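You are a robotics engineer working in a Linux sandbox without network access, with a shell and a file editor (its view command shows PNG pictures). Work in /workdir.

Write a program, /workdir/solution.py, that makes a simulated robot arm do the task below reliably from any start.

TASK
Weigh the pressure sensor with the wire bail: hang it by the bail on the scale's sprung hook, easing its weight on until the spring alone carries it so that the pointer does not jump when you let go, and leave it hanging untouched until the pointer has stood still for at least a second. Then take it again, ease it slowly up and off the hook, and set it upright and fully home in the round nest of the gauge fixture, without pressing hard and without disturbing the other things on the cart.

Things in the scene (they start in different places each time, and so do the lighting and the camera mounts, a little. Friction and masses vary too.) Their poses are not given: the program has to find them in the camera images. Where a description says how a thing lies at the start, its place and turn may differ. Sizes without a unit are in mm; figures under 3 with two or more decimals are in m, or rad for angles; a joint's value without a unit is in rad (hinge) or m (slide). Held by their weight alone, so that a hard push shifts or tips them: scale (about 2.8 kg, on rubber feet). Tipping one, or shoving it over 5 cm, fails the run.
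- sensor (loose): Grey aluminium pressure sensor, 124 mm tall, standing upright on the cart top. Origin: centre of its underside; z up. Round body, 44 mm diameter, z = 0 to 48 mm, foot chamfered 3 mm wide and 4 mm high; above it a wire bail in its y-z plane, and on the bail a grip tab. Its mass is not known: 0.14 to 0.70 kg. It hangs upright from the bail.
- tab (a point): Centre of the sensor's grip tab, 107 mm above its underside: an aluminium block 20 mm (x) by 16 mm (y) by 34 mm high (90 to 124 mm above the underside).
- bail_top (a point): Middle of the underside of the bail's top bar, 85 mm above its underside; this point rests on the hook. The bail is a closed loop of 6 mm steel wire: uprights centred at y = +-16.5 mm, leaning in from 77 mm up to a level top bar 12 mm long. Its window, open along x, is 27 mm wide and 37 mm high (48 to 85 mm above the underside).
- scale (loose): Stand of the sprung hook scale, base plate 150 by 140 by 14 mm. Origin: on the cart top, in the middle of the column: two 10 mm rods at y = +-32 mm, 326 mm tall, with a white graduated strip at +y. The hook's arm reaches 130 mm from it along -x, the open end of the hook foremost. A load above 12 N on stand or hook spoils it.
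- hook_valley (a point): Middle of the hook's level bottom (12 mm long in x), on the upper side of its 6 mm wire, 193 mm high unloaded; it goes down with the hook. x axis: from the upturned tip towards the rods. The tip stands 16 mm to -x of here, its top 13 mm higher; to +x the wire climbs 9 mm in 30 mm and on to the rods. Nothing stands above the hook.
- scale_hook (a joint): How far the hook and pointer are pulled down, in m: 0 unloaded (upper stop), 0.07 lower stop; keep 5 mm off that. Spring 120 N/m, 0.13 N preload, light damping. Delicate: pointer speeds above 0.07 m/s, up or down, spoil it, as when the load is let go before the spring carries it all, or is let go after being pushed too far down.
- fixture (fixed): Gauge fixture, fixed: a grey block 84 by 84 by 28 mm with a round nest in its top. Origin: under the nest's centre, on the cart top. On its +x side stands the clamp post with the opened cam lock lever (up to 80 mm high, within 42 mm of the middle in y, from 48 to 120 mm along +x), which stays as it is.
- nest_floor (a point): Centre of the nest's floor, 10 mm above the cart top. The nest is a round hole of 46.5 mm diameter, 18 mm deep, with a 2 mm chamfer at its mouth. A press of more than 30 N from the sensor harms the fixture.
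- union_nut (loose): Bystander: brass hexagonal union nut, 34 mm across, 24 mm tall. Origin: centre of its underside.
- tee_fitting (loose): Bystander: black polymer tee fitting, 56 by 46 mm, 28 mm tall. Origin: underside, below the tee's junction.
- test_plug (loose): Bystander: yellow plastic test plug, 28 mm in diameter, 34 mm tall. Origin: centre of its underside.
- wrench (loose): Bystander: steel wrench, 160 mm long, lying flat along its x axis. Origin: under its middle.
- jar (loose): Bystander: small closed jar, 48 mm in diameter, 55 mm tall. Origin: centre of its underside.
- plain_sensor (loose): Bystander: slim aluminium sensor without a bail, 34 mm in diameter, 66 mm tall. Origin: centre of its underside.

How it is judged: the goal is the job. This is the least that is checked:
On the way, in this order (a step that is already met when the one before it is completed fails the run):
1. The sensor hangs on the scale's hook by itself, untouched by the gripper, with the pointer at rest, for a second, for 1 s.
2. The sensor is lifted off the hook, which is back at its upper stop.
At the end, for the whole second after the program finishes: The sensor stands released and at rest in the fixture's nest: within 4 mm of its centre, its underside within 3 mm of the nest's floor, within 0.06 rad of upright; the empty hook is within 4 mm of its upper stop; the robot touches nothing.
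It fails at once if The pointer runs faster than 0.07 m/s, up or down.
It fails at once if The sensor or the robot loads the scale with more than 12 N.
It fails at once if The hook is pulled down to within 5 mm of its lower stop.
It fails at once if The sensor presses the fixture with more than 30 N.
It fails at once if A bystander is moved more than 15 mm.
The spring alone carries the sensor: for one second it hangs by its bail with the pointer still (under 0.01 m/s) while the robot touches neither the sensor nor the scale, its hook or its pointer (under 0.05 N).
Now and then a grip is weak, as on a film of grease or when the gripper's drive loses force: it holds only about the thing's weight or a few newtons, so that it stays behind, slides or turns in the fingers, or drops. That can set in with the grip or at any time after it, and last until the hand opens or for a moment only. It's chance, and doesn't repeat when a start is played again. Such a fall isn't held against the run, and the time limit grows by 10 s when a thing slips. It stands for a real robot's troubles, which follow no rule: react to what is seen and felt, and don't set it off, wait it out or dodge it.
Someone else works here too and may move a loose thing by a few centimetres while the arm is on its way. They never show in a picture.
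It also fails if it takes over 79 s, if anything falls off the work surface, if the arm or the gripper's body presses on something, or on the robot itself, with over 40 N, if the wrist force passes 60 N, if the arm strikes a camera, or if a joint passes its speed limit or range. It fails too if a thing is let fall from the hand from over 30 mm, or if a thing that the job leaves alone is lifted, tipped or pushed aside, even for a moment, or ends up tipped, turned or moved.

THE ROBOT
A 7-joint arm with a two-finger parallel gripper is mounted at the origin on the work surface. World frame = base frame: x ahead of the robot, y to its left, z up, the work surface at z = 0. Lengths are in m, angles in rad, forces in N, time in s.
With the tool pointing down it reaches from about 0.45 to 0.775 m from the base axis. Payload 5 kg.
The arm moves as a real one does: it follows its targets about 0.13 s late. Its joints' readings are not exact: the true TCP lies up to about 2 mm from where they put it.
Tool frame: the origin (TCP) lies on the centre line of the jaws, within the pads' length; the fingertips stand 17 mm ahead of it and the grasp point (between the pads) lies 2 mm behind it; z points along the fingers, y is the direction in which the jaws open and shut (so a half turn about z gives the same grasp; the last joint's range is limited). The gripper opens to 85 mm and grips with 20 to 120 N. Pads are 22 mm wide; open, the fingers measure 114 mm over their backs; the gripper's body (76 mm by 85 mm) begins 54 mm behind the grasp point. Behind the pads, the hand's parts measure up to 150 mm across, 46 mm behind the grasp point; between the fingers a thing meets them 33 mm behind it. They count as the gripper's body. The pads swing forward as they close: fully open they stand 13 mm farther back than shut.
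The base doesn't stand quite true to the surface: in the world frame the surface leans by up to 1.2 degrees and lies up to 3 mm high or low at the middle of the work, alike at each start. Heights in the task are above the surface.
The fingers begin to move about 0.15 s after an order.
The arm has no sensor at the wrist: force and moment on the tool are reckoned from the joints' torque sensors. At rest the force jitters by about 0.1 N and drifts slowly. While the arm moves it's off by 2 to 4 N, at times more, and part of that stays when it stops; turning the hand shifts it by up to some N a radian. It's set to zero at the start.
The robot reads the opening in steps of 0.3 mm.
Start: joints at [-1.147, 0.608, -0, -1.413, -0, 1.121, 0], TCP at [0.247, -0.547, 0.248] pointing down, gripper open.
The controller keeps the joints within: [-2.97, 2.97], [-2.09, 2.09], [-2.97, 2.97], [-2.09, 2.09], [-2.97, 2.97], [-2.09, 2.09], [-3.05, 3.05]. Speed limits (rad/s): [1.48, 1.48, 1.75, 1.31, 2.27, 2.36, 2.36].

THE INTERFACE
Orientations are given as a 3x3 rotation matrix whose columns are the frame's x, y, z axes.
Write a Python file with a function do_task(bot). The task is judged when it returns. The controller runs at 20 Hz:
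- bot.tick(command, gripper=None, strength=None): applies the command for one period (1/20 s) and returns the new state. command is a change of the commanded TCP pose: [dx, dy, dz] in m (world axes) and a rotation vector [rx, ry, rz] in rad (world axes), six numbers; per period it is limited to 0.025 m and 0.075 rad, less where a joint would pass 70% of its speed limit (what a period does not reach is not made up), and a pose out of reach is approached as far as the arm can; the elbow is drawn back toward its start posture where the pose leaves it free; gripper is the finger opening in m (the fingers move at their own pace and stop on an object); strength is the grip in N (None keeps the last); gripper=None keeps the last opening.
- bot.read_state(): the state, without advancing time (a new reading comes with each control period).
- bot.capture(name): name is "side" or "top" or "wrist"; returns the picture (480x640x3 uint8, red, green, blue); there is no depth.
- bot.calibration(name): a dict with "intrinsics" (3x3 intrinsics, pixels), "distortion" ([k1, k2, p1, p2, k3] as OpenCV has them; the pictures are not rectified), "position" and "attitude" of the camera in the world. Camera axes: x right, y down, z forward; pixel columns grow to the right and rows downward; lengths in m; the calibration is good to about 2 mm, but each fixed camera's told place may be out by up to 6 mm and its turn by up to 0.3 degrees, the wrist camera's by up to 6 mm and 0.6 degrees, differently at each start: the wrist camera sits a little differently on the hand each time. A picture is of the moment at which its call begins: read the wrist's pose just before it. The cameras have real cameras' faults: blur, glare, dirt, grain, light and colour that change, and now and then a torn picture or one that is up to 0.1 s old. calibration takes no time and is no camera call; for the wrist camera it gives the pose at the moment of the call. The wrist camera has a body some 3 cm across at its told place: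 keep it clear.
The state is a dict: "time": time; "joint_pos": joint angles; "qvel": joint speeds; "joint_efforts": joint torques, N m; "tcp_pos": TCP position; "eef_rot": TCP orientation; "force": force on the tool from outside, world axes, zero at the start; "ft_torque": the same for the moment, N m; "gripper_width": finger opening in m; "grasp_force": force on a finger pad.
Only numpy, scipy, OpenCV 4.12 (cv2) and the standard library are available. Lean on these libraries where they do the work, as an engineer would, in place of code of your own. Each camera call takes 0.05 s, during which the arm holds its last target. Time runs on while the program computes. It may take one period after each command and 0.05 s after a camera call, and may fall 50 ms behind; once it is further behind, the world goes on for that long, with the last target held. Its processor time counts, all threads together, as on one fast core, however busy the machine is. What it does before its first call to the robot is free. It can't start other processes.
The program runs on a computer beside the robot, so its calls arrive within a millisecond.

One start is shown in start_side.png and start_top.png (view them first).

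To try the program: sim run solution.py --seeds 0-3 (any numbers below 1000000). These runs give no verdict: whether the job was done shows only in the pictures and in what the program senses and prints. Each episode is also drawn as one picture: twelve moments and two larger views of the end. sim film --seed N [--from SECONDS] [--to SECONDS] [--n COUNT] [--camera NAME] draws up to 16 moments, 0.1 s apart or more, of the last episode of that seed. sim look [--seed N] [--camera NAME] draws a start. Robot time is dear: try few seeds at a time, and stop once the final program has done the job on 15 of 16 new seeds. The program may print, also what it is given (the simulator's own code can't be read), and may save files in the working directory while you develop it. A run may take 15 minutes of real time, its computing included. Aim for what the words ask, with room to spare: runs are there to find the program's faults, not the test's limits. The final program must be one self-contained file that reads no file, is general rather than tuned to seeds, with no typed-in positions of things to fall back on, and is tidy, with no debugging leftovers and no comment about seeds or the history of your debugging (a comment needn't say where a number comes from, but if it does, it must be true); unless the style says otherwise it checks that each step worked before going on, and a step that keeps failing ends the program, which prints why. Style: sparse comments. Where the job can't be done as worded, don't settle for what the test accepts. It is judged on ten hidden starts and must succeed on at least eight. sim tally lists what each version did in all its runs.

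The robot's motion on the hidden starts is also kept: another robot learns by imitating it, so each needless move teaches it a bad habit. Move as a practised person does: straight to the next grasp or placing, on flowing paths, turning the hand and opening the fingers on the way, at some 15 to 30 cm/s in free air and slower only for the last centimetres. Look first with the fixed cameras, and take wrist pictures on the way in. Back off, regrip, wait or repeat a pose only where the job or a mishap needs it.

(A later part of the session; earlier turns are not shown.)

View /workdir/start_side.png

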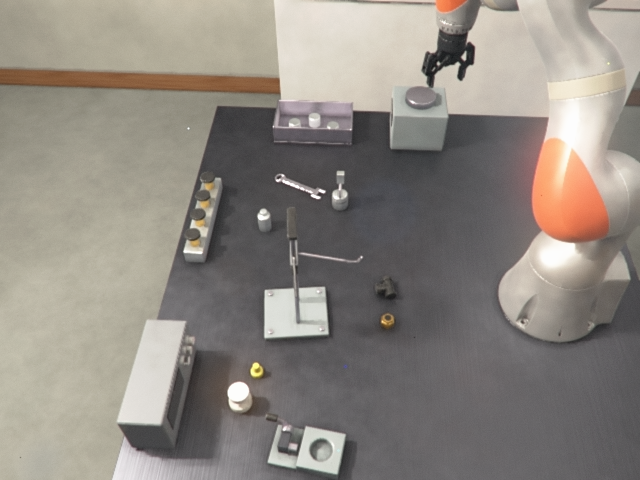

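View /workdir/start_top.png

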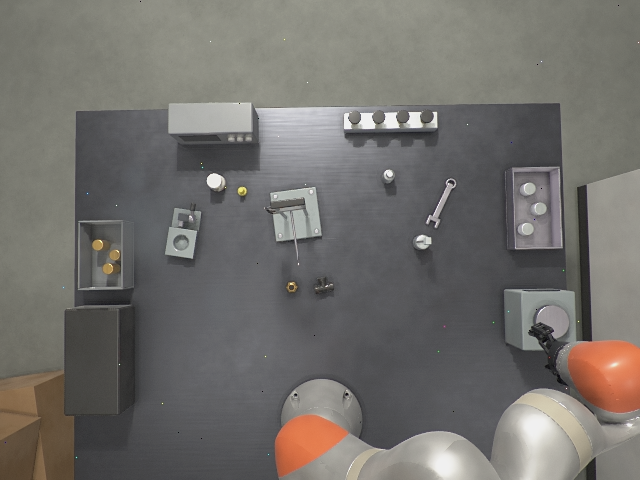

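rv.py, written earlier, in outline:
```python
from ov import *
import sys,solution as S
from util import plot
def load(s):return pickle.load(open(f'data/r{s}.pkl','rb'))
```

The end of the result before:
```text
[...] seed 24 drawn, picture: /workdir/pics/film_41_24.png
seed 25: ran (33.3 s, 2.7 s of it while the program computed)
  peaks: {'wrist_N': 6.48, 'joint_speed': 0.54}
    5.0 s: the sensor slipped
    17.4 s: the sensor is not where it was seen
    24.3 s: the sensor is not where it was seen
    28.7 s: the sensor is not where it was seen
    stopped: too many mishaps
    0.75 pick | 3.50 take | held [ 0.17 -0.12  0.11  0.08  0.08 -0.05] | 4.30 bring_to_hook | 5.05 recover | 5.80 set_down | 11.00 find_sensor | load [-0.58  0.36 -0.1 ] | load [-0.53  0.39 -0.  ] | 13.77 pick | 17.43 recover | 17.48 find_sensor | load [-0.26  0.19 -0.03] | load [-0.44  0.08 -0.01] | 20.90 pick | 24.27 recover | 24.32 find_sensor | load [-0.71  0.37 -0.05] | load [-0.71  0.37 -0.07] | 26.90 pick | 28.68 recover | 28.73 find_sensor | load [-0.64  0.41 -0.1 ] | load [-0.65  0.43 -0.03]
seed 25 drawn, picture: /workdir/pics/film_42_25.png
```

```bash
cd /workdir; python3 rv.py 24 1.5 12 2.6 3.0 3.3 6.07 7.1 7.4 8 9.9 11.5| cut -c1-130 | head -44;  cp z.png z2.png; python3 rv.py 22 15 25 | cut -c1-100 | awk '/held/' | head -40; python3 rv.py 25 4 14 4.25 4.8 5.0 5.1 5.75 11 12 13 | cut -c1-100
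```

View /workdir/z2.png

View /workdir/pics/film_42_25.png

```text
2.22 [ 442.4 -345.8  214.4] SENSOR [ 566.1 -218.8  107. ] 1.286 s0.00 0
2.42 [ 478.7 -308.7  208.8] SENSOR [ 566.1 -218.8  107. ] 1.286 s0.05 0
2.62 [ 515.6 -271.   203. ] SENSOR [ 566.1 -218.8  107. ] 1.286 s0.22 0
2.82 [ 548.8 -237.   192.8] SENSOR [ 566.1 -218.8  107. ] 1.286 s0.06 0
3.02 [ 563.7 -221.4  168.8] SENSOR [ 566.1 -218.8  107. ] 1.286 s0.03 0
3.12 [ 565.1 -219.6  156.7] SENSOR [ 566.1 -218.8  107. ] 1.286 s0.06 0
3.17 [ 565.5 -219.3  153.1] SENSOR [ 566.1 -218.8  107. ] 1.286 s0.06 0
3.22 [ 565.8 -219.   150.5] SENSOR [ 566.1 -218.8  107. ] 1.286 s0.07 0
3.27 [ 565.9 -218.8  149.1] SENSOR [ 566.1 -218.8  107. ] 1.286 s0.06 0
3.32 [ 566.  -218.8  148.5] SENSOR [ 566.1 -218.8  107. ] 1.286 s0.06 0
3.37 [ 566.  -218.8  148.2] SENSOR [ 566.1 -218.8  107. ] 1.286 s0.07 0
3.47 [ 566.1 -218.8  148. ]
3.73 [ 565.6 -219.   148.8] SENSOR [ 534.8 -232.8  107. ] 0.827 s0.49 0
3.98 [ 560.7 -221.1  155.9] SENSOR [ 534.9 -232.6  107. ] 0.864 s0.48 1
4.17 [ 551.  -225.4  170.5] SENSOR [ 534.3 -233.1  107. ] 0.833 s0.33 1
4.38 [ 539.5 -231.   180.4] SENSOR [ 534.4 -233.   107. ] 0.869 s0.37 1
4.58 [ 535.5 -232.6  157.3] SENSOR [ 534.8 -233.2  107. ] 0.932 s0.31 1
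4.83 [ 534.7 -232.9  135.1] SENSOR [ 535.  -233.2  107. ] 0.916 s0.33 1
5.03 [ 534.6 -233.   123.1] SENSOR [ 534.9 -233.2  107. ] 0.903 s0.35 1
5.22 [ 534.8 -233.1  113.4] SENSOR [ 535.  -233.2  107. ] 0.880 s0.34 1
6.08 [ 535.1 -233.2  110.1] held 0.09 [ 0.2  0.2  0.1  0.1  0.  -0.1]
6.28 [ 534.9 -233.1  111.2] held 0.03 [ 0.2  0.2  0.1  0.1  0.  -0.1] SCALE_FRONT [489.   77.4 193. ] -0.055 s0.00 0
6.47 [ 534.8 -233.   122.6] held 0.20 [ 0.2  0.2  0.1  0.1  0.  -0.1] SCALE_FRONT [489.   77.4 193. ] -0.055 s0.00 0
6.78 [ 535.  -233.1  163.1] held -0.06 [ 0.2  0.2  0.1  0.1  0.  -0.1] SCALE_FRONT [489.   77.4 193. ] -0.055 s0.00 0
7.08 [ 529.3 -219.7  200.6] held -0.09 [ 0.2  0.2  0.1  0.1  0.  -0.1] SCALE_FRONT [489.   77.4 193. ] -0.055 s0.00 0
7.38 [ 513.1 -181.7  211.5] held 1.20 [ 0.2  0.2  0.1  0.1  0.  -0.1] SCALE_FRONT [489.   77.4 193. ] -0.055 s0.00 0
7.67 [ 495.5 -140.7  218.1] held 1.23 [ 0.2  0.2  0.1  0.1  0.  -0.1] SCALE_FRONT [496.8  92.8 193. ] -0.159 s0.36 0
7.92 [ 483.6 -113.1  222.2] held 1.13 [ 0.2  0.2  0.1  0.1  0.  -0.1] SCALE_FRONT [496.6  88.4 193. ] -0.130 s0.39 0
8.12 [472.6 -82.7 226.1] held 1.14 [ 0.2  0.2  0.1  0.1  0.  -0.1] SCALE_FRONT [492.3  84.2 193. ] -0.079 s0.44 0
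8.32 [461.1 -46.7 230.4] held 0.90 [ 0.2  0.2  0.1  0.1  0.  -0.1] SCALE_FRONT [490.9  82.2 193. ] -0.081 s0.54 0
8.53 [449.7 -18.4 234.3] held 1.14 [ 0.2  0.2  0.1  0.1  0.  -0.1] SCALE_FRONT [478.2  81.4 193. ] -0.005 s0.49 0
8.72 [439.7   5.1 237.7] held 1.15 [ 0.2  0.2  0.1  0.1  0.  -0.1] SCALE_FRONT [487.7  81.6 193. ] -0.037 s0.46 0
8.93 [436.8  30.5 239.4] held 1.22 [ 0.2  0.2  0.1  0.1  0.  -0.1] SCALE_FRONT [489.7  79.3 193. ] -0.071 s0.61 0
9.12 [439.2  56.4 239.9] held -1.05 [ 0.2  0.2  0.1  0.1  0.  -0.1] SCALE_FRONT [490.   78.4 193. ] -0.068 s0.64 1
9.32 [443.3  77.6 240. ] held 1.30 [ 0.2  0.2  0.1  0.1  0.  -0.1] SCALE_FRONT [489.6  77.8 193. ] -0.075 s0.65 1
9.43 [444.6  81.3 240. ] held 1.01 [ 0.2  0.2  0.1  0.1  0.  -0.1] SCALE_FRONT [489.3  77.1 193. ] -0.071 s0.66 1
9.47 [444.8  81.8 240. ] held 0.57 [ 0.2  0.2  0.1  0.1  0.  -0.1] SCALE_FRONT [489.6  77.3 193. ] -0.074 s0.66 1
9.53 [445.   81.8 240. ] held 0.94 [ 0.2  0.2  0.1  0.1  0.  -0.1] SCALE_FRONT [489.6  77.1 193. ] -0.076 s0.64 1
9.57 [445.   81.8 240. ] held 0.83 [ 0.2  0.2  0.1  0.1  0.  -0.1] SCALE_FRONT [489.4  77.  193. ] -0.072 s0.66 1
9.62 [445.   81.7 240. ] held 0.76 [ 0.2  0.2  0.1  0.1  0.  -0.1] SCALE_FRONT [489.4  77.2 193. ] -0.072 s0.66 1
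9.68 [445.   81.7 240. ] held 1.02 [ 0.2  0.2  0.1  0.1  0.  -0.1] SCALE_FRONT [489.4  77.1 193. ] -0.072 s0.65 1
9.72 [445.   81.8 240. ] held 0.68 [ 0.2  0.2  0.1  0.1  0.  -0.1] SCALE_FRONT [489.4  77.2 193. ] -0.072 s0.66 1
9.78 [445.1  81.7 240. ] held 1.02 [ 0.2  0.2  0.1  0.1  0.  -0.1] SCALE_FRONT [489.4  77.1 193. ] -0.073 s0.65 1
9.82 [445.1  81.7 240. ] held 1.01 [ 0.2  0.2  0.1  0.1  0.  -0.1] SCALE_FRONT [489.4  77.1 193. ] -0.073 s0.65 1
15.68 [495.5 -30.2 203.3] held 0.09 [ 0.2  0.   0.1  0.1  0.1 -0.1]
15.88 [495.5 -30.2 204.7] held 0.24 [ 0.2  0.   0.1  0.1  0.1 -0.1] FIXTURE [ 532.1 -144.8   28. ] -
16.07 [495.5 -30.2 210.8] held 0.23 [ 0.2  0.   0.1  0.1  0.1 -0.1] FIXTURE [ 532.2 -144.8   28. ] -
16.27 [495.5 -30.2 217.5] held -0.99 [ 0.2  0.   0.1  0.1  0.1 -0.1] FIXTURE [ 532.2 -144.8   28. ] 
16.48 [495.5 -30.2 224.6] held 0.12 [ 0.2  0.   0.1  0.1  0.1 -0.1] FIXTURE [ 532.2 -144.8   28. ] -
16.68 [494.  -30.7 234.3] held 20.00 [ 0.2  0.   0.1  0.1  0.1 -0.1] FIXTURE [ 532.3 -144.8   28. ] 
16.77 [488.8 -32.4 237.7] held -0.38 [ 0.2  0.4 10.1  0.1 -1.3 -0.1]
17.07 [482.  -34.6 239.6] held 20.00 [ 0.2  0.4 10.1  0.1 -1.3 -0.1]
17.32 [492.6 -31.1 232.4] held 0.21 [ 0.2  0.4 10.1  0.1 -1.3 -0.1]
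17.57 [494.4 -30.6 223.9] held -0.73 [ 0.2  0.4 10.1  0.1 -1.3 -0.1]
17.77 [494.7 -30.5 217.2] held -1.66 [ 0.2  0.4 10.1  0.1 -1.3 -0.1]
17.82 [494.7 -30.5 215.6] held -1.38 [ 0.2  0.4 10.1  0.1 -1.3 -0.1]
17.88 [494.7 -30.4 214.4] held -1.33 [ 0.2  0.4 10.1  0.1 -1.3 -0.1]
17.93 [494.7 -30.4 213.8] held -1.12 [ 0.2  0.4 10.1  0.1 -1.3 -0.1]
17.98 [494.7 -30.4 213.6] held -1.19 [ 0.2  0.4 10.1  0.1 -1.3 -0.1]
18.02 [494.7 -30.4 213.4] held -1.31 [ 0.2  0.4 10.1  0.1 -1.3 -0.1]
18.07 [494.7 -30.4 213.4] held -1.36 [ 0.2  0.4 10.1  0.1 -1.3 -0.1]
18.12 [494.7 -30.4 213.4] held -1.36 [ 0.2  0.4 10.1  0.1 -1.3 -0.1]
18.18 [494.7 -30.4 213.3] held -1.28 [ 0.2  0.4 10.1  0.1 -1.3 -0.1]
18.23 [494.7 -30.4 213.3] held -1.28 [ 0.2  0.4 10.1  0.1 -1.3 -0.1]
18.27 [494.7 -30.4 213.3] held -1.49 [ 0.2  0.4 10.1  0.1 -1.3 -0.1]
18.32 [494.7 -30.4 213.3] held -1.31 [ 0.2  0.4 10.1  0.1 -1.3 -0.1]
18.38 [494.7 -30.4 213.3] held -1.29 [ 0.2  0.4 10.1  0.1 -1.3 -0.1]
18.82 [494.7 -30.4 220.2] held -1.31 [ 0.2  0.4 10.1  0.1 -1.3 -0.1]
18.88 [494.7 -30.4 221.3] held -1.23 [ 0.2  0.4 10.1  0.1 -1.3 -0.1]
18.93 [494.7 -30.4 222. ] held -1.36 [ 0.2  0.4 10.1  0.1 -1.3 -0.1]
18.98 [494.7 -30.4 222.4] held -1.27 [ 0.2  0.4 10.1  0.1 -1.3 -0.1]
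19.02 [494.7 -30.4 222.5] held -1.48 [ 0.2  0.4 10.1  0.1 -1.3 -0.1]
19.07 [494.7 -30.4 222.6] held -1.37 [ 0.2  0.4 10.1  0.1 -1.3 -0.1]
19.12 [494.7 -30.4 222.6] held -1.28 [ 0.2  0.4 10.1  0.1 -1.3 -0.1]
19.18 [494.7 -30.4 222.7] held -1.22 [ 0.2  0.4 10.1  0.1 -1.3 -0.1]
19.23 [494.7 -30.4 222.7] held -1.27 [ 0.2  0.4 10.1  0.1 -1.3 -0.1]
19.27 [494.7 -30.4 222.7] held -1.34 [ 0.2  0.4 10.1  0.1 -1.3 -0.1]
19.32 [494.7 -30.4 222.7] held -1.21 [ 0.2  0.4 10.1  0.1 -1.3 -0.1]
19.38 [494.7 -30.4 222.7] held -1.41 [ 0.2  0.4 10.1  0.1 -1.3 -0.1]
19.43 [494.7 -30.4 222.7] held -1.36 [ 0.2  0.4 10.1  0.1 -1.3 -0.1]
21.12 [495.  -30.7 212.6] held -0.06 [-0.  -0.1 -0.   0.1  0.1 -0.1]
21.32 [494.9 -30.7 214. ] held -0.07 [-0.  -0.1 -0.   0.1  0.1 -0.1] FIXTURE [ 532.2 -144.8   28. ] 
21.52 [495.  -30.7 220. ] held -0.05 [-0.  -0.1 -0.   0.1  0.1 -0.1] FIXTURE [ 532.2 -144.8   28. ] 
21.73 [495.  -30.7 226.8] held -0.04 [-0.  -0.1 -0.   0.1  0.1 -0.1] FIXTURE [ 532.3 -144.8   28. ] 
4.25 [ 403.3 -197.4  110.1] held -0.11 [ 0.2 -0.1  0.1  0.1  0.1 -0.1]
4.45 [ 403.1 -197.2  111.5] held -0.04 [ 0.2 -0.1  0.1  0.1  0.1 -0.1] SCALE_FRONT [473.  -48.1 193.
4.65 [ 403.1 -197.2  125.9] held 0.10 [ 0.2 -0.1  0.1  0.1  0.1 -0.1] SCALE_FRONT [473.  -48.1 193. 
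4.85 [ 403.2 -197.2  156.3] held 0.12 [ 0.2 -0.1  0.1  0.1  0.1 -0.1] SCALE_FRONT [473.4 -53.  193. 
5.05 [ 405.5 -194.1  192.1] held 20.00 [ 0.2 -0.1  0.1  0.1  0.1 -0.1]
5.75 [ 407.4 -191.1  148.1] held 20.00 [ 0.2 -0.1  0.1  0.1  0.1 -0.1]
11.00 [ 407.3 -191.1  100.6]
13.41 [ 362.1 -169.9  330. ]
```

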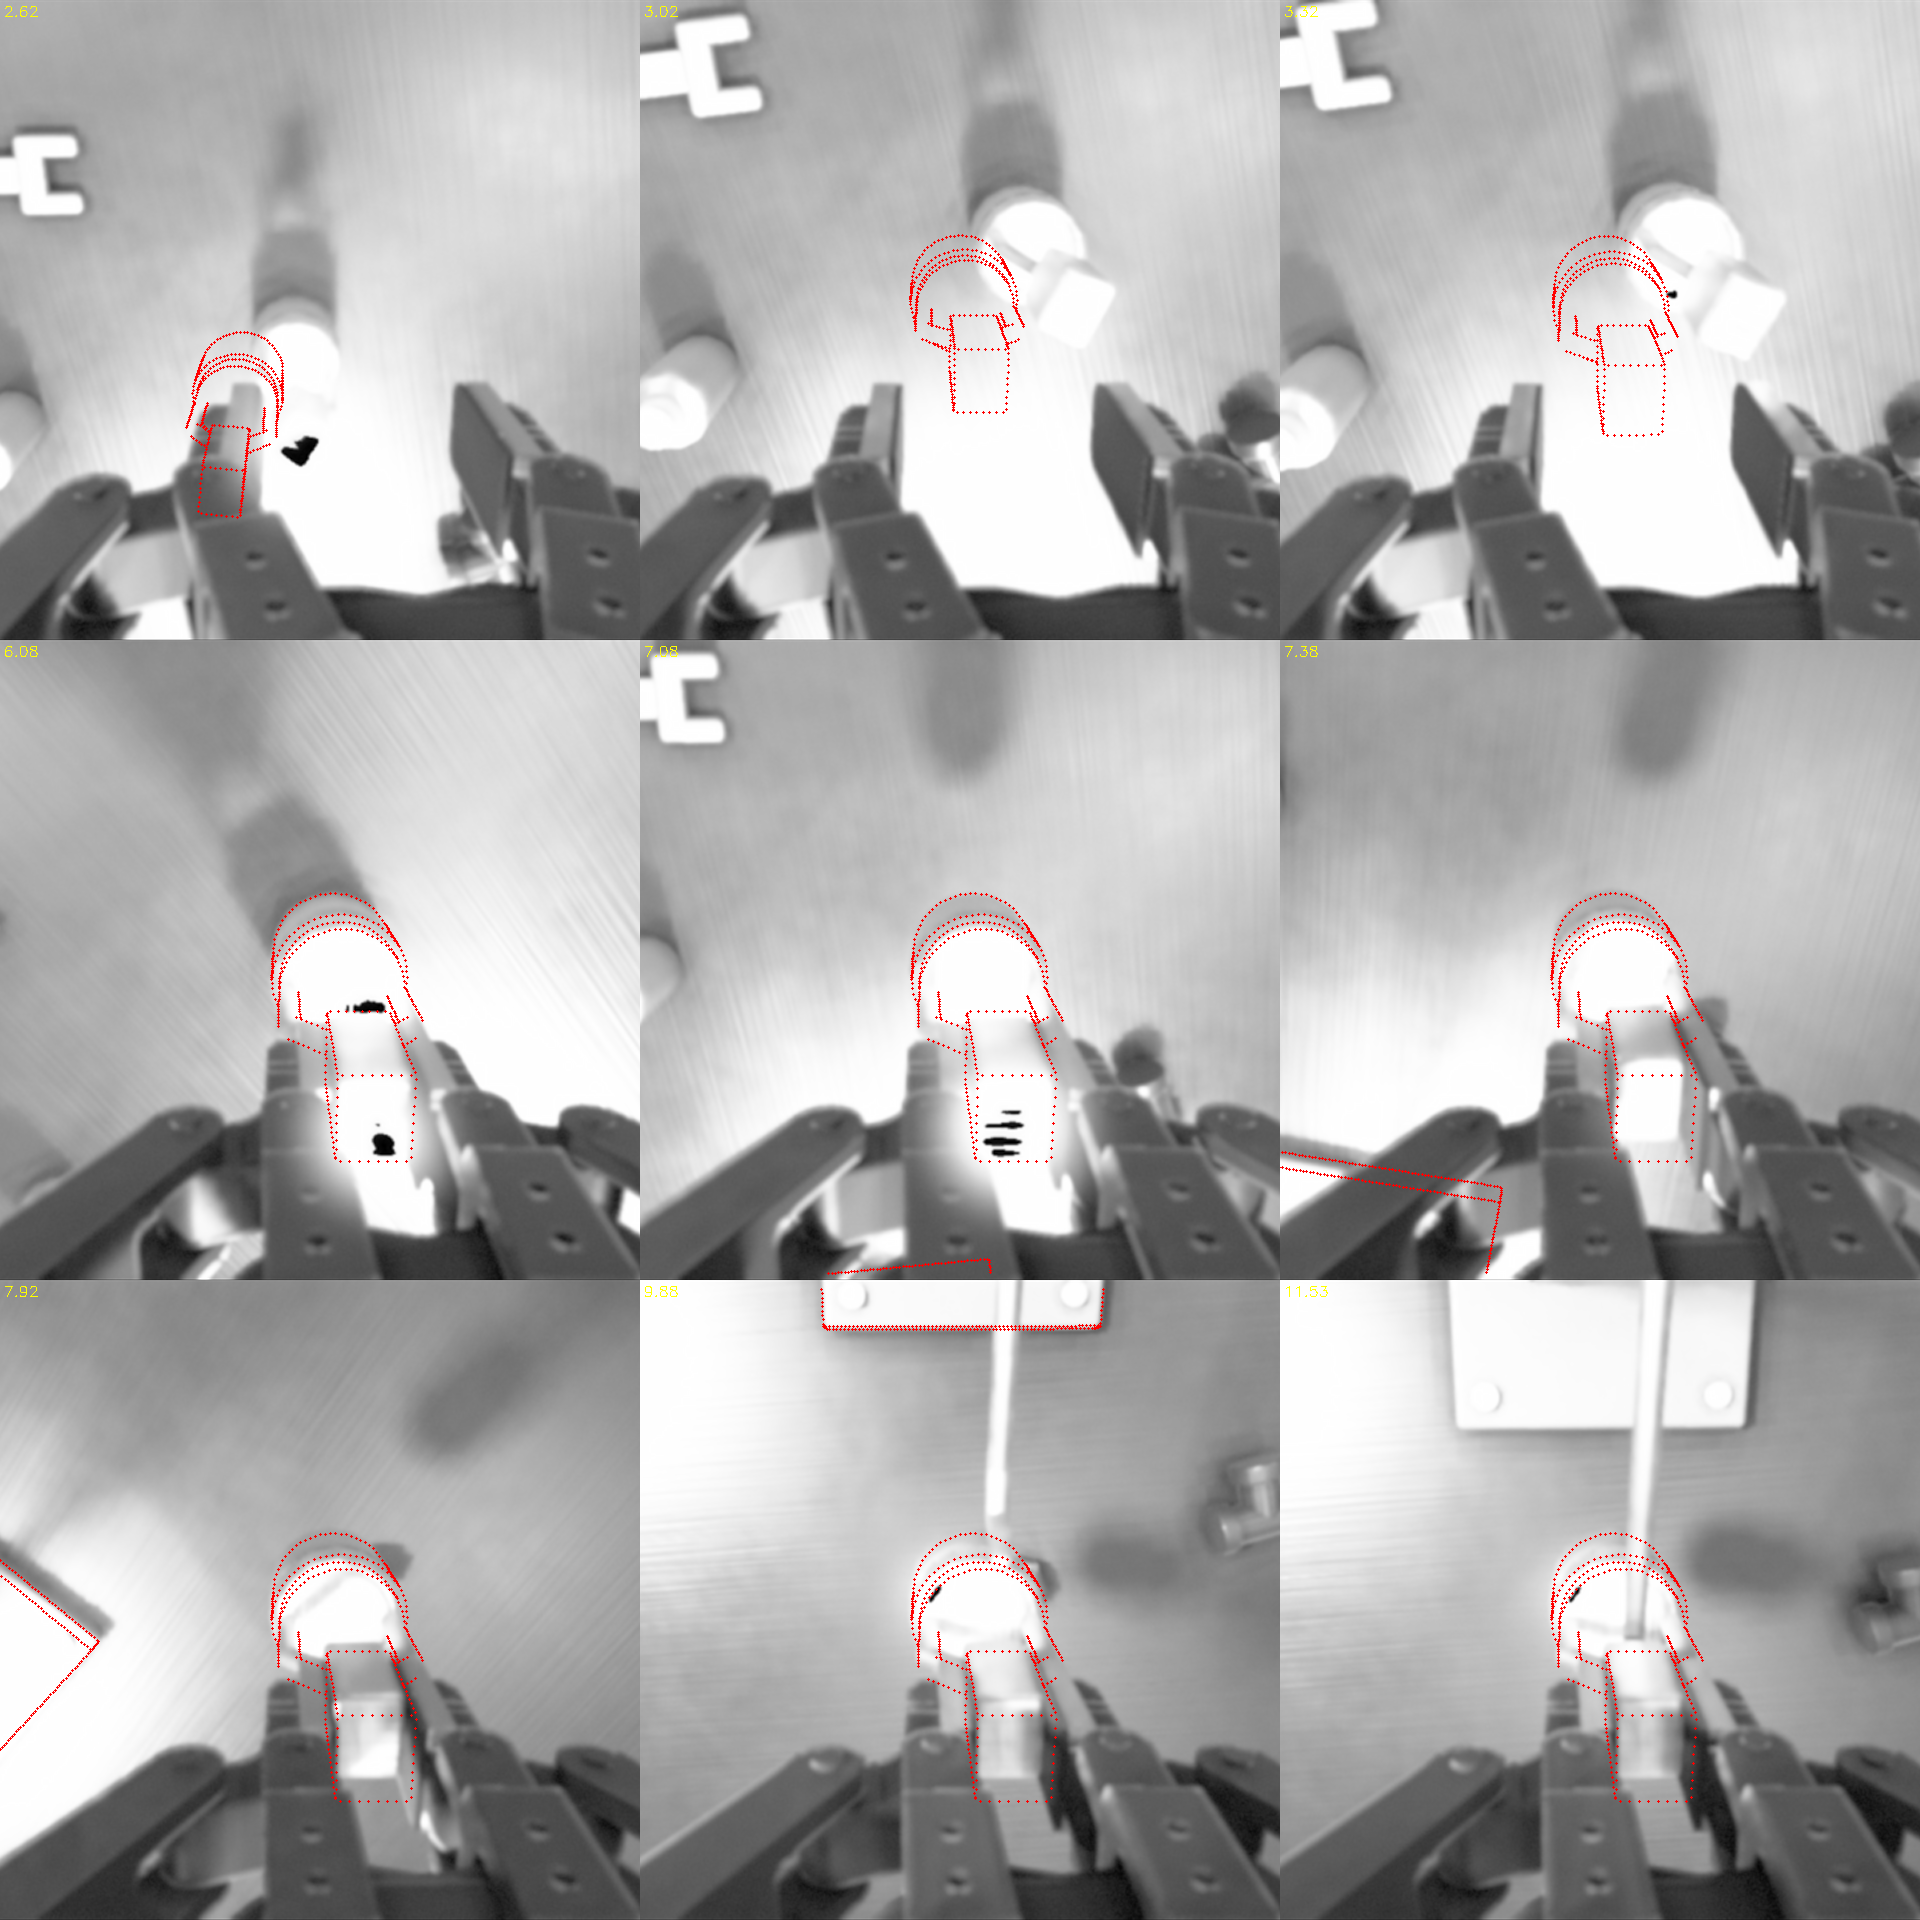

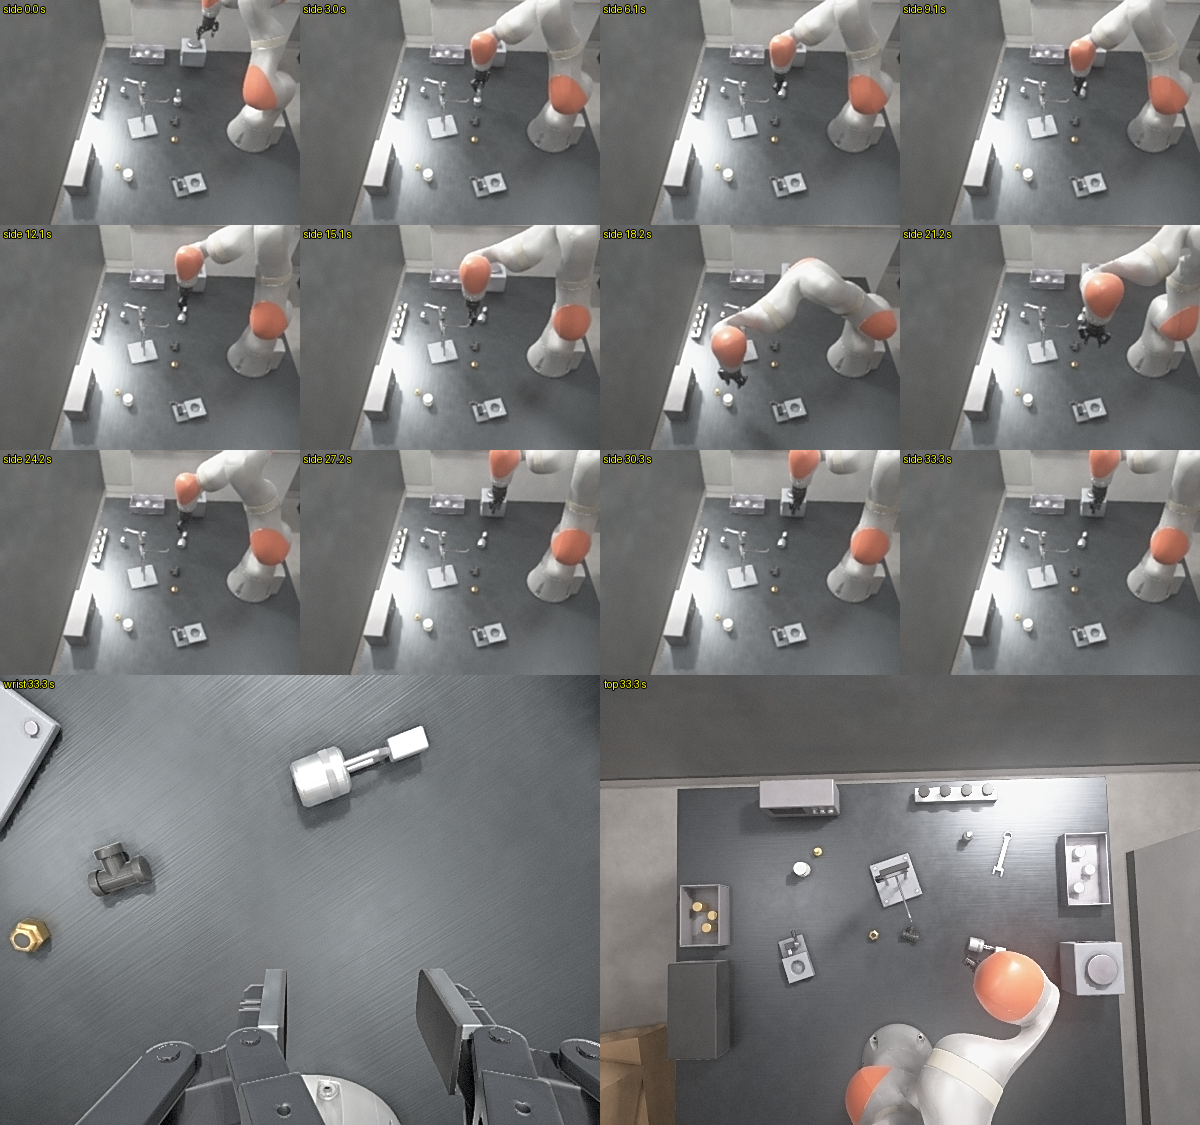

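```bash
cd /workdir; cat > t10.py <<'E'
from rv import *
import time
SL=np.arange(-2,29)*MM;PI=np.array([-.24,-.17,-.12,-.08,-.05,-.025,0,.025,.05,.08,.12,.17,.24])
H=np.array([frame(S.GRASP,(0,p,0))@frame(-S.GRASP-(0,0,d)) for d in SL for p in PI]);D,Pp=[a.ravel() for a in np.meshgrid(SL,PI,indexing='ij')]
def scan(v,T):
    p,uv,n=v.trace(S.SENSOR,T)
    q=np.einsum('hij,nj->hni',H[:,:3,:3],p)+H[:,None,:3,3]
    f=sample(cv2.GaussianBlur(v.field,(0,0),1.5),v.project(apply(T,q.reshape(-1,3))).reshape(len(H),-1,2))
    a=(f*S.doubled(n)).sum(2);band=np.digitize(p[:,2],S.SENSOR.bands)
    return a@(1/np.bincount(band)[band])/4
for s in sys.argv[1:]:
  L,P,E,X=load(s);o=[];tk=[float(e.split()[0]) for e in E if e.endswith(' take')]
  for p in P:
    if 'hT' not in p:continue
    v=view(p);v.hide(S.finger_parts(p['st']['gripper_width']),p['hand'])
    if tk and p['st']['time']>tk[0]:tk.pop(0);ref=p['hT']
    t=time.process_time();sc=scan(v,p['hand']@ref);t=time.process_time()-t;k=sc.argmax();near=sc[(D<=.0021)&(abs(Pp)<.03)].max()
    o.append((p['st']['time'],D[k]*1e3,Pp[k],sc[k],sc[k]-near))
  o=np.array(o);print(s,'n',len(o),'score %.2f-%.2f'%(o[:,3].min(),o[:,3].max()),'%.3fs'%t,' '.join('[%.1f d%d p%.2f s%.2f m%.2f]'%tuple(r) for r in o[o[:,4]>0][:9]),(o[:,4]>0).sum())
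E
cat > t11.py <<'E'
from rv import *
rng=np.random.default_rng(0)
for s in sys.argv[1:]:
  L,P,E,X=load(s);t1=[float(e.split()[0]) for e in E if e.endswith(' take')][0]
  Q=[p for p in P if p.get('thing')=='SENSOR' and p['st']['time']<t1];T=Q[-1]['T'];o=[]
  for p in [p for p in Q if .145<p['hand'][2,3]<.2][-4:]:
    v=view(p);v.hide(S.finger_parts(p['st']['gripper_width']),p['hand'])
    for cell,cnt in((.002,1),(.0015,1),(.002,2)):
      sc,G=S.search([v],S.SENSOR,rng.uniform(0,3)+S.HALF_TURN[:4],T[:2,3]+rng.uniform(-.03,.03,2),.07,cell,cnt)
      o.append('%.2f'%sc+('' if norm((G-T)[:2,3])<.003 and abs(wrap(yaw_of(G)-yaw_of(T),np.pi))<.12 else 'X' if norm((G-T)[:2,3])>=.003 else 'y'))
    o.append('|')
  print(s,*o)
E
export OMP_NUM_THREADS=1; A="0 1 2 3 4 5 6 8 9 10 11 12 13 14 15 16 17 20 21 22 23 24 25"; python3 t10.py $A & python3 t11.py $A > o.txt; wait; cat o.txt
```

```text
0 n 68 score 0.29-0.38 0.026s [6.5 d0 p0.05 s0.35 m0.00] [6.7 d0 p0.05 s0.32 m0.01] 2
1 n 88 score 0.28-0.34 0.025s  0
2 n 79 score 0.22-0.29 0.024s  0
3 n 68 score 0.27-0.38 0.024s [5.7 d2 p0.05 s0.33 m0.00] [6.0 d2 p0.05 s0.34 m0.01] [6.3 d2 p0.05 s0.34 m0.01] 3
4 n 69 score 0.30-0.37 0.024s [5.8 d2 p0.05 s0.31 m0.00] 1
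5 n 49 score 0.23-0.32 0.025s  0
6 n 61 score 0.30-0.40 0.026s  0
8 n 87 score 0.28-0.39 0.026s  0
9 n 73 score 0.21-0.33 0.027s [8.0 d2 p0.05 s0.33 m0.02] [8.3 d3 p0.03 s0.31 m0.02] [10.2 d-2 p0.08 s0.26 m0.00] [11.4 d-1 p0.08 s0.23 m0.00] [12.2 d-1 p0.08 s0.22 m0.00] [12.4 d-1 p0.08 s0.23 m0.00] [13.2 d-1 p0.08 s0.24 m0.00] [13.7 d0 p0.05 s0.23 m0.00] [13.8 d-1 p0.08 s0.24 m0.00] 14
10 n 61 score 0.27-0.35 0.025s [6.5 d1 p0.05 s0.32 m0.00] [6.8 d1 p0.05 s0.30 m0.00] [6.9 d1 p0.05 s0.29 m0.00] 3
11 n 53 score 0.29-0.43 0.027s [17.2 d6 p0.00 s0.33 m0.03] [17.4 d6 p0.00 s0.33 m0.02] [17.6 d6 p0.00 s0.33 m0.02] [17.8 d6 p0.00 s0.33 m0.03] [18.0 d6 p0.03 s0.33 m0.03] [18.2 d6 p0.03 s0.33 m0.03] [18.4 d6 p0.00 s0.33 m0.02] [18.6 d6 p0.03 s0.37 m0.03] [18.8 d6 p0.03 s0.39 m0.04] 16
12 n 73 score 0.18-0.34 0.030s  0
13 n 62 score 0.25-0.35 0.025s [16.3 d0 p0.05 s0.27 m0.00] [16.5 d0 p0.05 s0.25 m0.00] 2
14 n 60 score 0.23-0.34 0.026s  0
15 n 63 score 0.29-0.35 0.026s [7.6 d2 p0.05 s0.33 m0.01] [7.8 d3 p0.00 s0.33 m0.01] 2
16 n 67 score 0.21-0.36 0.025s  0
17 n 62 score 0.26-0.35 0.027s [5.2 d1 p0.05 s0.34 m0.01] [5.8 d1 p0.05 s0.32 m0.00] [16.9 d0 p0.05 s0.31 m0.00] 3
20 n 63 score 0.22-0.35 0.024s [6.0 d16 p0.00 s0.33 m0.13] [6.1 d28 p0.00 s0.26 m0.04] [6.5 d1 p0.05 s0.23 m0.01] 3
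21 n 68 score 0.16-0.34 0.024s [7.7 d28 p-0.03 s0.16 m0.11] 1
22 n 95 score 0.21-0.37 0.026s [16.3 d4 p0.00 s0.32 m0.00] [16.5 d11 p0.00 s0.32 m0.16] [16.7 d23 p-0.03 s0.33 m0.18] [16.8 d9 p-0.08 s0.23 m0.13] [17.1 d26 p-0.17 s0.21 m0.16] [17.3 d27 p-0.05 s0.33 m0.12] [17.6 d24 p0.00 s0.30 m0.13] [17.8 d19 p0.00 s0.31 m0.19] [17.8 d18 p0.00 s0.33 m0.18] 47
23 n 71 score 0.25-0.34 0.025s [5.4 d3 p0.00 s0.32 m0.00] [5.7 d4 p0.00 s0.33 m0.03] [5.9 d4 p0.00 s0.33 m0.05] [6.1 d4 p0.00 s0.33 m0.06] [6.3 d4 p0.00 s0.32 m0.06] [6.5 d5 p0.00 s0.30 m0.04] [6.7 d5 p0.00 s0.30 m0.02] [16.7 d4 p0.00 s0.28 m0.01] [16.9 d4 p0.00 s0.29 m0.01] 13
24 n 79 score 0.23-0.33 0.024s [7.4 d7 p0.00 s0.31 m0.08] [7.7 d6 p0.00 s0.32 m0.11] [7.9 d6 p0.00 s0.33 m0.15] [8.1 d6 p0.00 s0.30 m0.13] [8.3 d6 p0.00 s0.28 m0.11] [8.5 d6 p0.00 s0.29 m0.12] [8.7 d6 p0.00 s0.28 m0.09] [8.9 d6 p0.00 s0.25 m0.05] [9.1 d8 p0.03 s0.25 m0.04] 74
25 n 6 score 0.14-0.32 0.025s [5.0 d27 p0.00 s0.23 m0.20] [5.8 d-2 p0.24 s0.14 m0.06] 2
0 0.43 0.43 0.41 | 0.49 0.48 0.48 | 0.47 0.39y 0.46 |
1 0.35 0.35 0.35 | 0.39 0.39 0.39 | 0.42 0.37 0.35 |
2 0.32y 0.42 0.42 | 0.44 0.38 0.34y | 0.34y 0.27y 0.44 |
3 0.44 0.44 0.28y | 0.45 0.26y 0.45 | 0.38y 0.45 0.24y |
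4 0.47 0.47 0.43 | 0.42 0.42 0.48 |
5 0.41 0.41 0.41 | 0.44 0.44 0.44 |
6 0.43 0.43 0.43 | 0.45 0.45 0.43 |
8 0.47X 0.43X 0.35X | 0.23y 0.27y 0.19y | 0.48 0.39 0.47 | 0.31y 0.47 0.44 |
9 0.46 0.47 0.47 | 0.43 0.43 0.40 | 0.19y 0.45 0.22y | 0.45 0.45 0.44 |
10 0.24y 0.25y 0.37 | 0.42 0.23y 0.37y | 0.42 0.42 0.27y |
11 0.51 0.50 0.43y | 0.51 0.32y 0.50 | 0.51 0.51 0.27y | 0.50 0.45 0.50 |
12 0.34y 0.29y 0.43 | 0.25y 0.46 0.46 |
13 0.42 0.42 0.42 | 0.48 0.48 0.48 | 0.46 0.46 0.46 |
14 0.50 0.50 0.49 | 0.29y 0.24y 0.46 | 0.25y 0.52 0.52 |
15 0.47 0.47 0.47 | 0.48 0.49 0.48 | 0.47 0.24y 0.46 | 0.39 0.46 0.46 |
16 0.46 0.46 0.46 | 0.47 0.47 0.47 | 0.50 0.50 0.48 |
17 0.39 0.39 0.39 | 0.43 0.43 0.43 | 0.44 0.43 0.21y |
20 0.42 0.37 0.42 | 0.37 0.44 0.44 |
21 0.40 0.41 0.41 | 0.39 0.38 0.39 |
22 0.44 0.17X 0.45 | 0.45 0.43 0.46 |
23 0.37 0.40 0.36 | 0.43 0.42 0.37 | 0.35X 0.50 0.26y |
24 0.38 0.44y 0.48 | 0.17X 0.32 0.33 | 0.37 0.33 0.37 | 0.31 0.18y 0.28 |
25 0.26y 0.44 0.41 | 0.48 0.21y 0.48 | 0.49 0.48 0.27y | 0.47 0.25y 0.46 |
```

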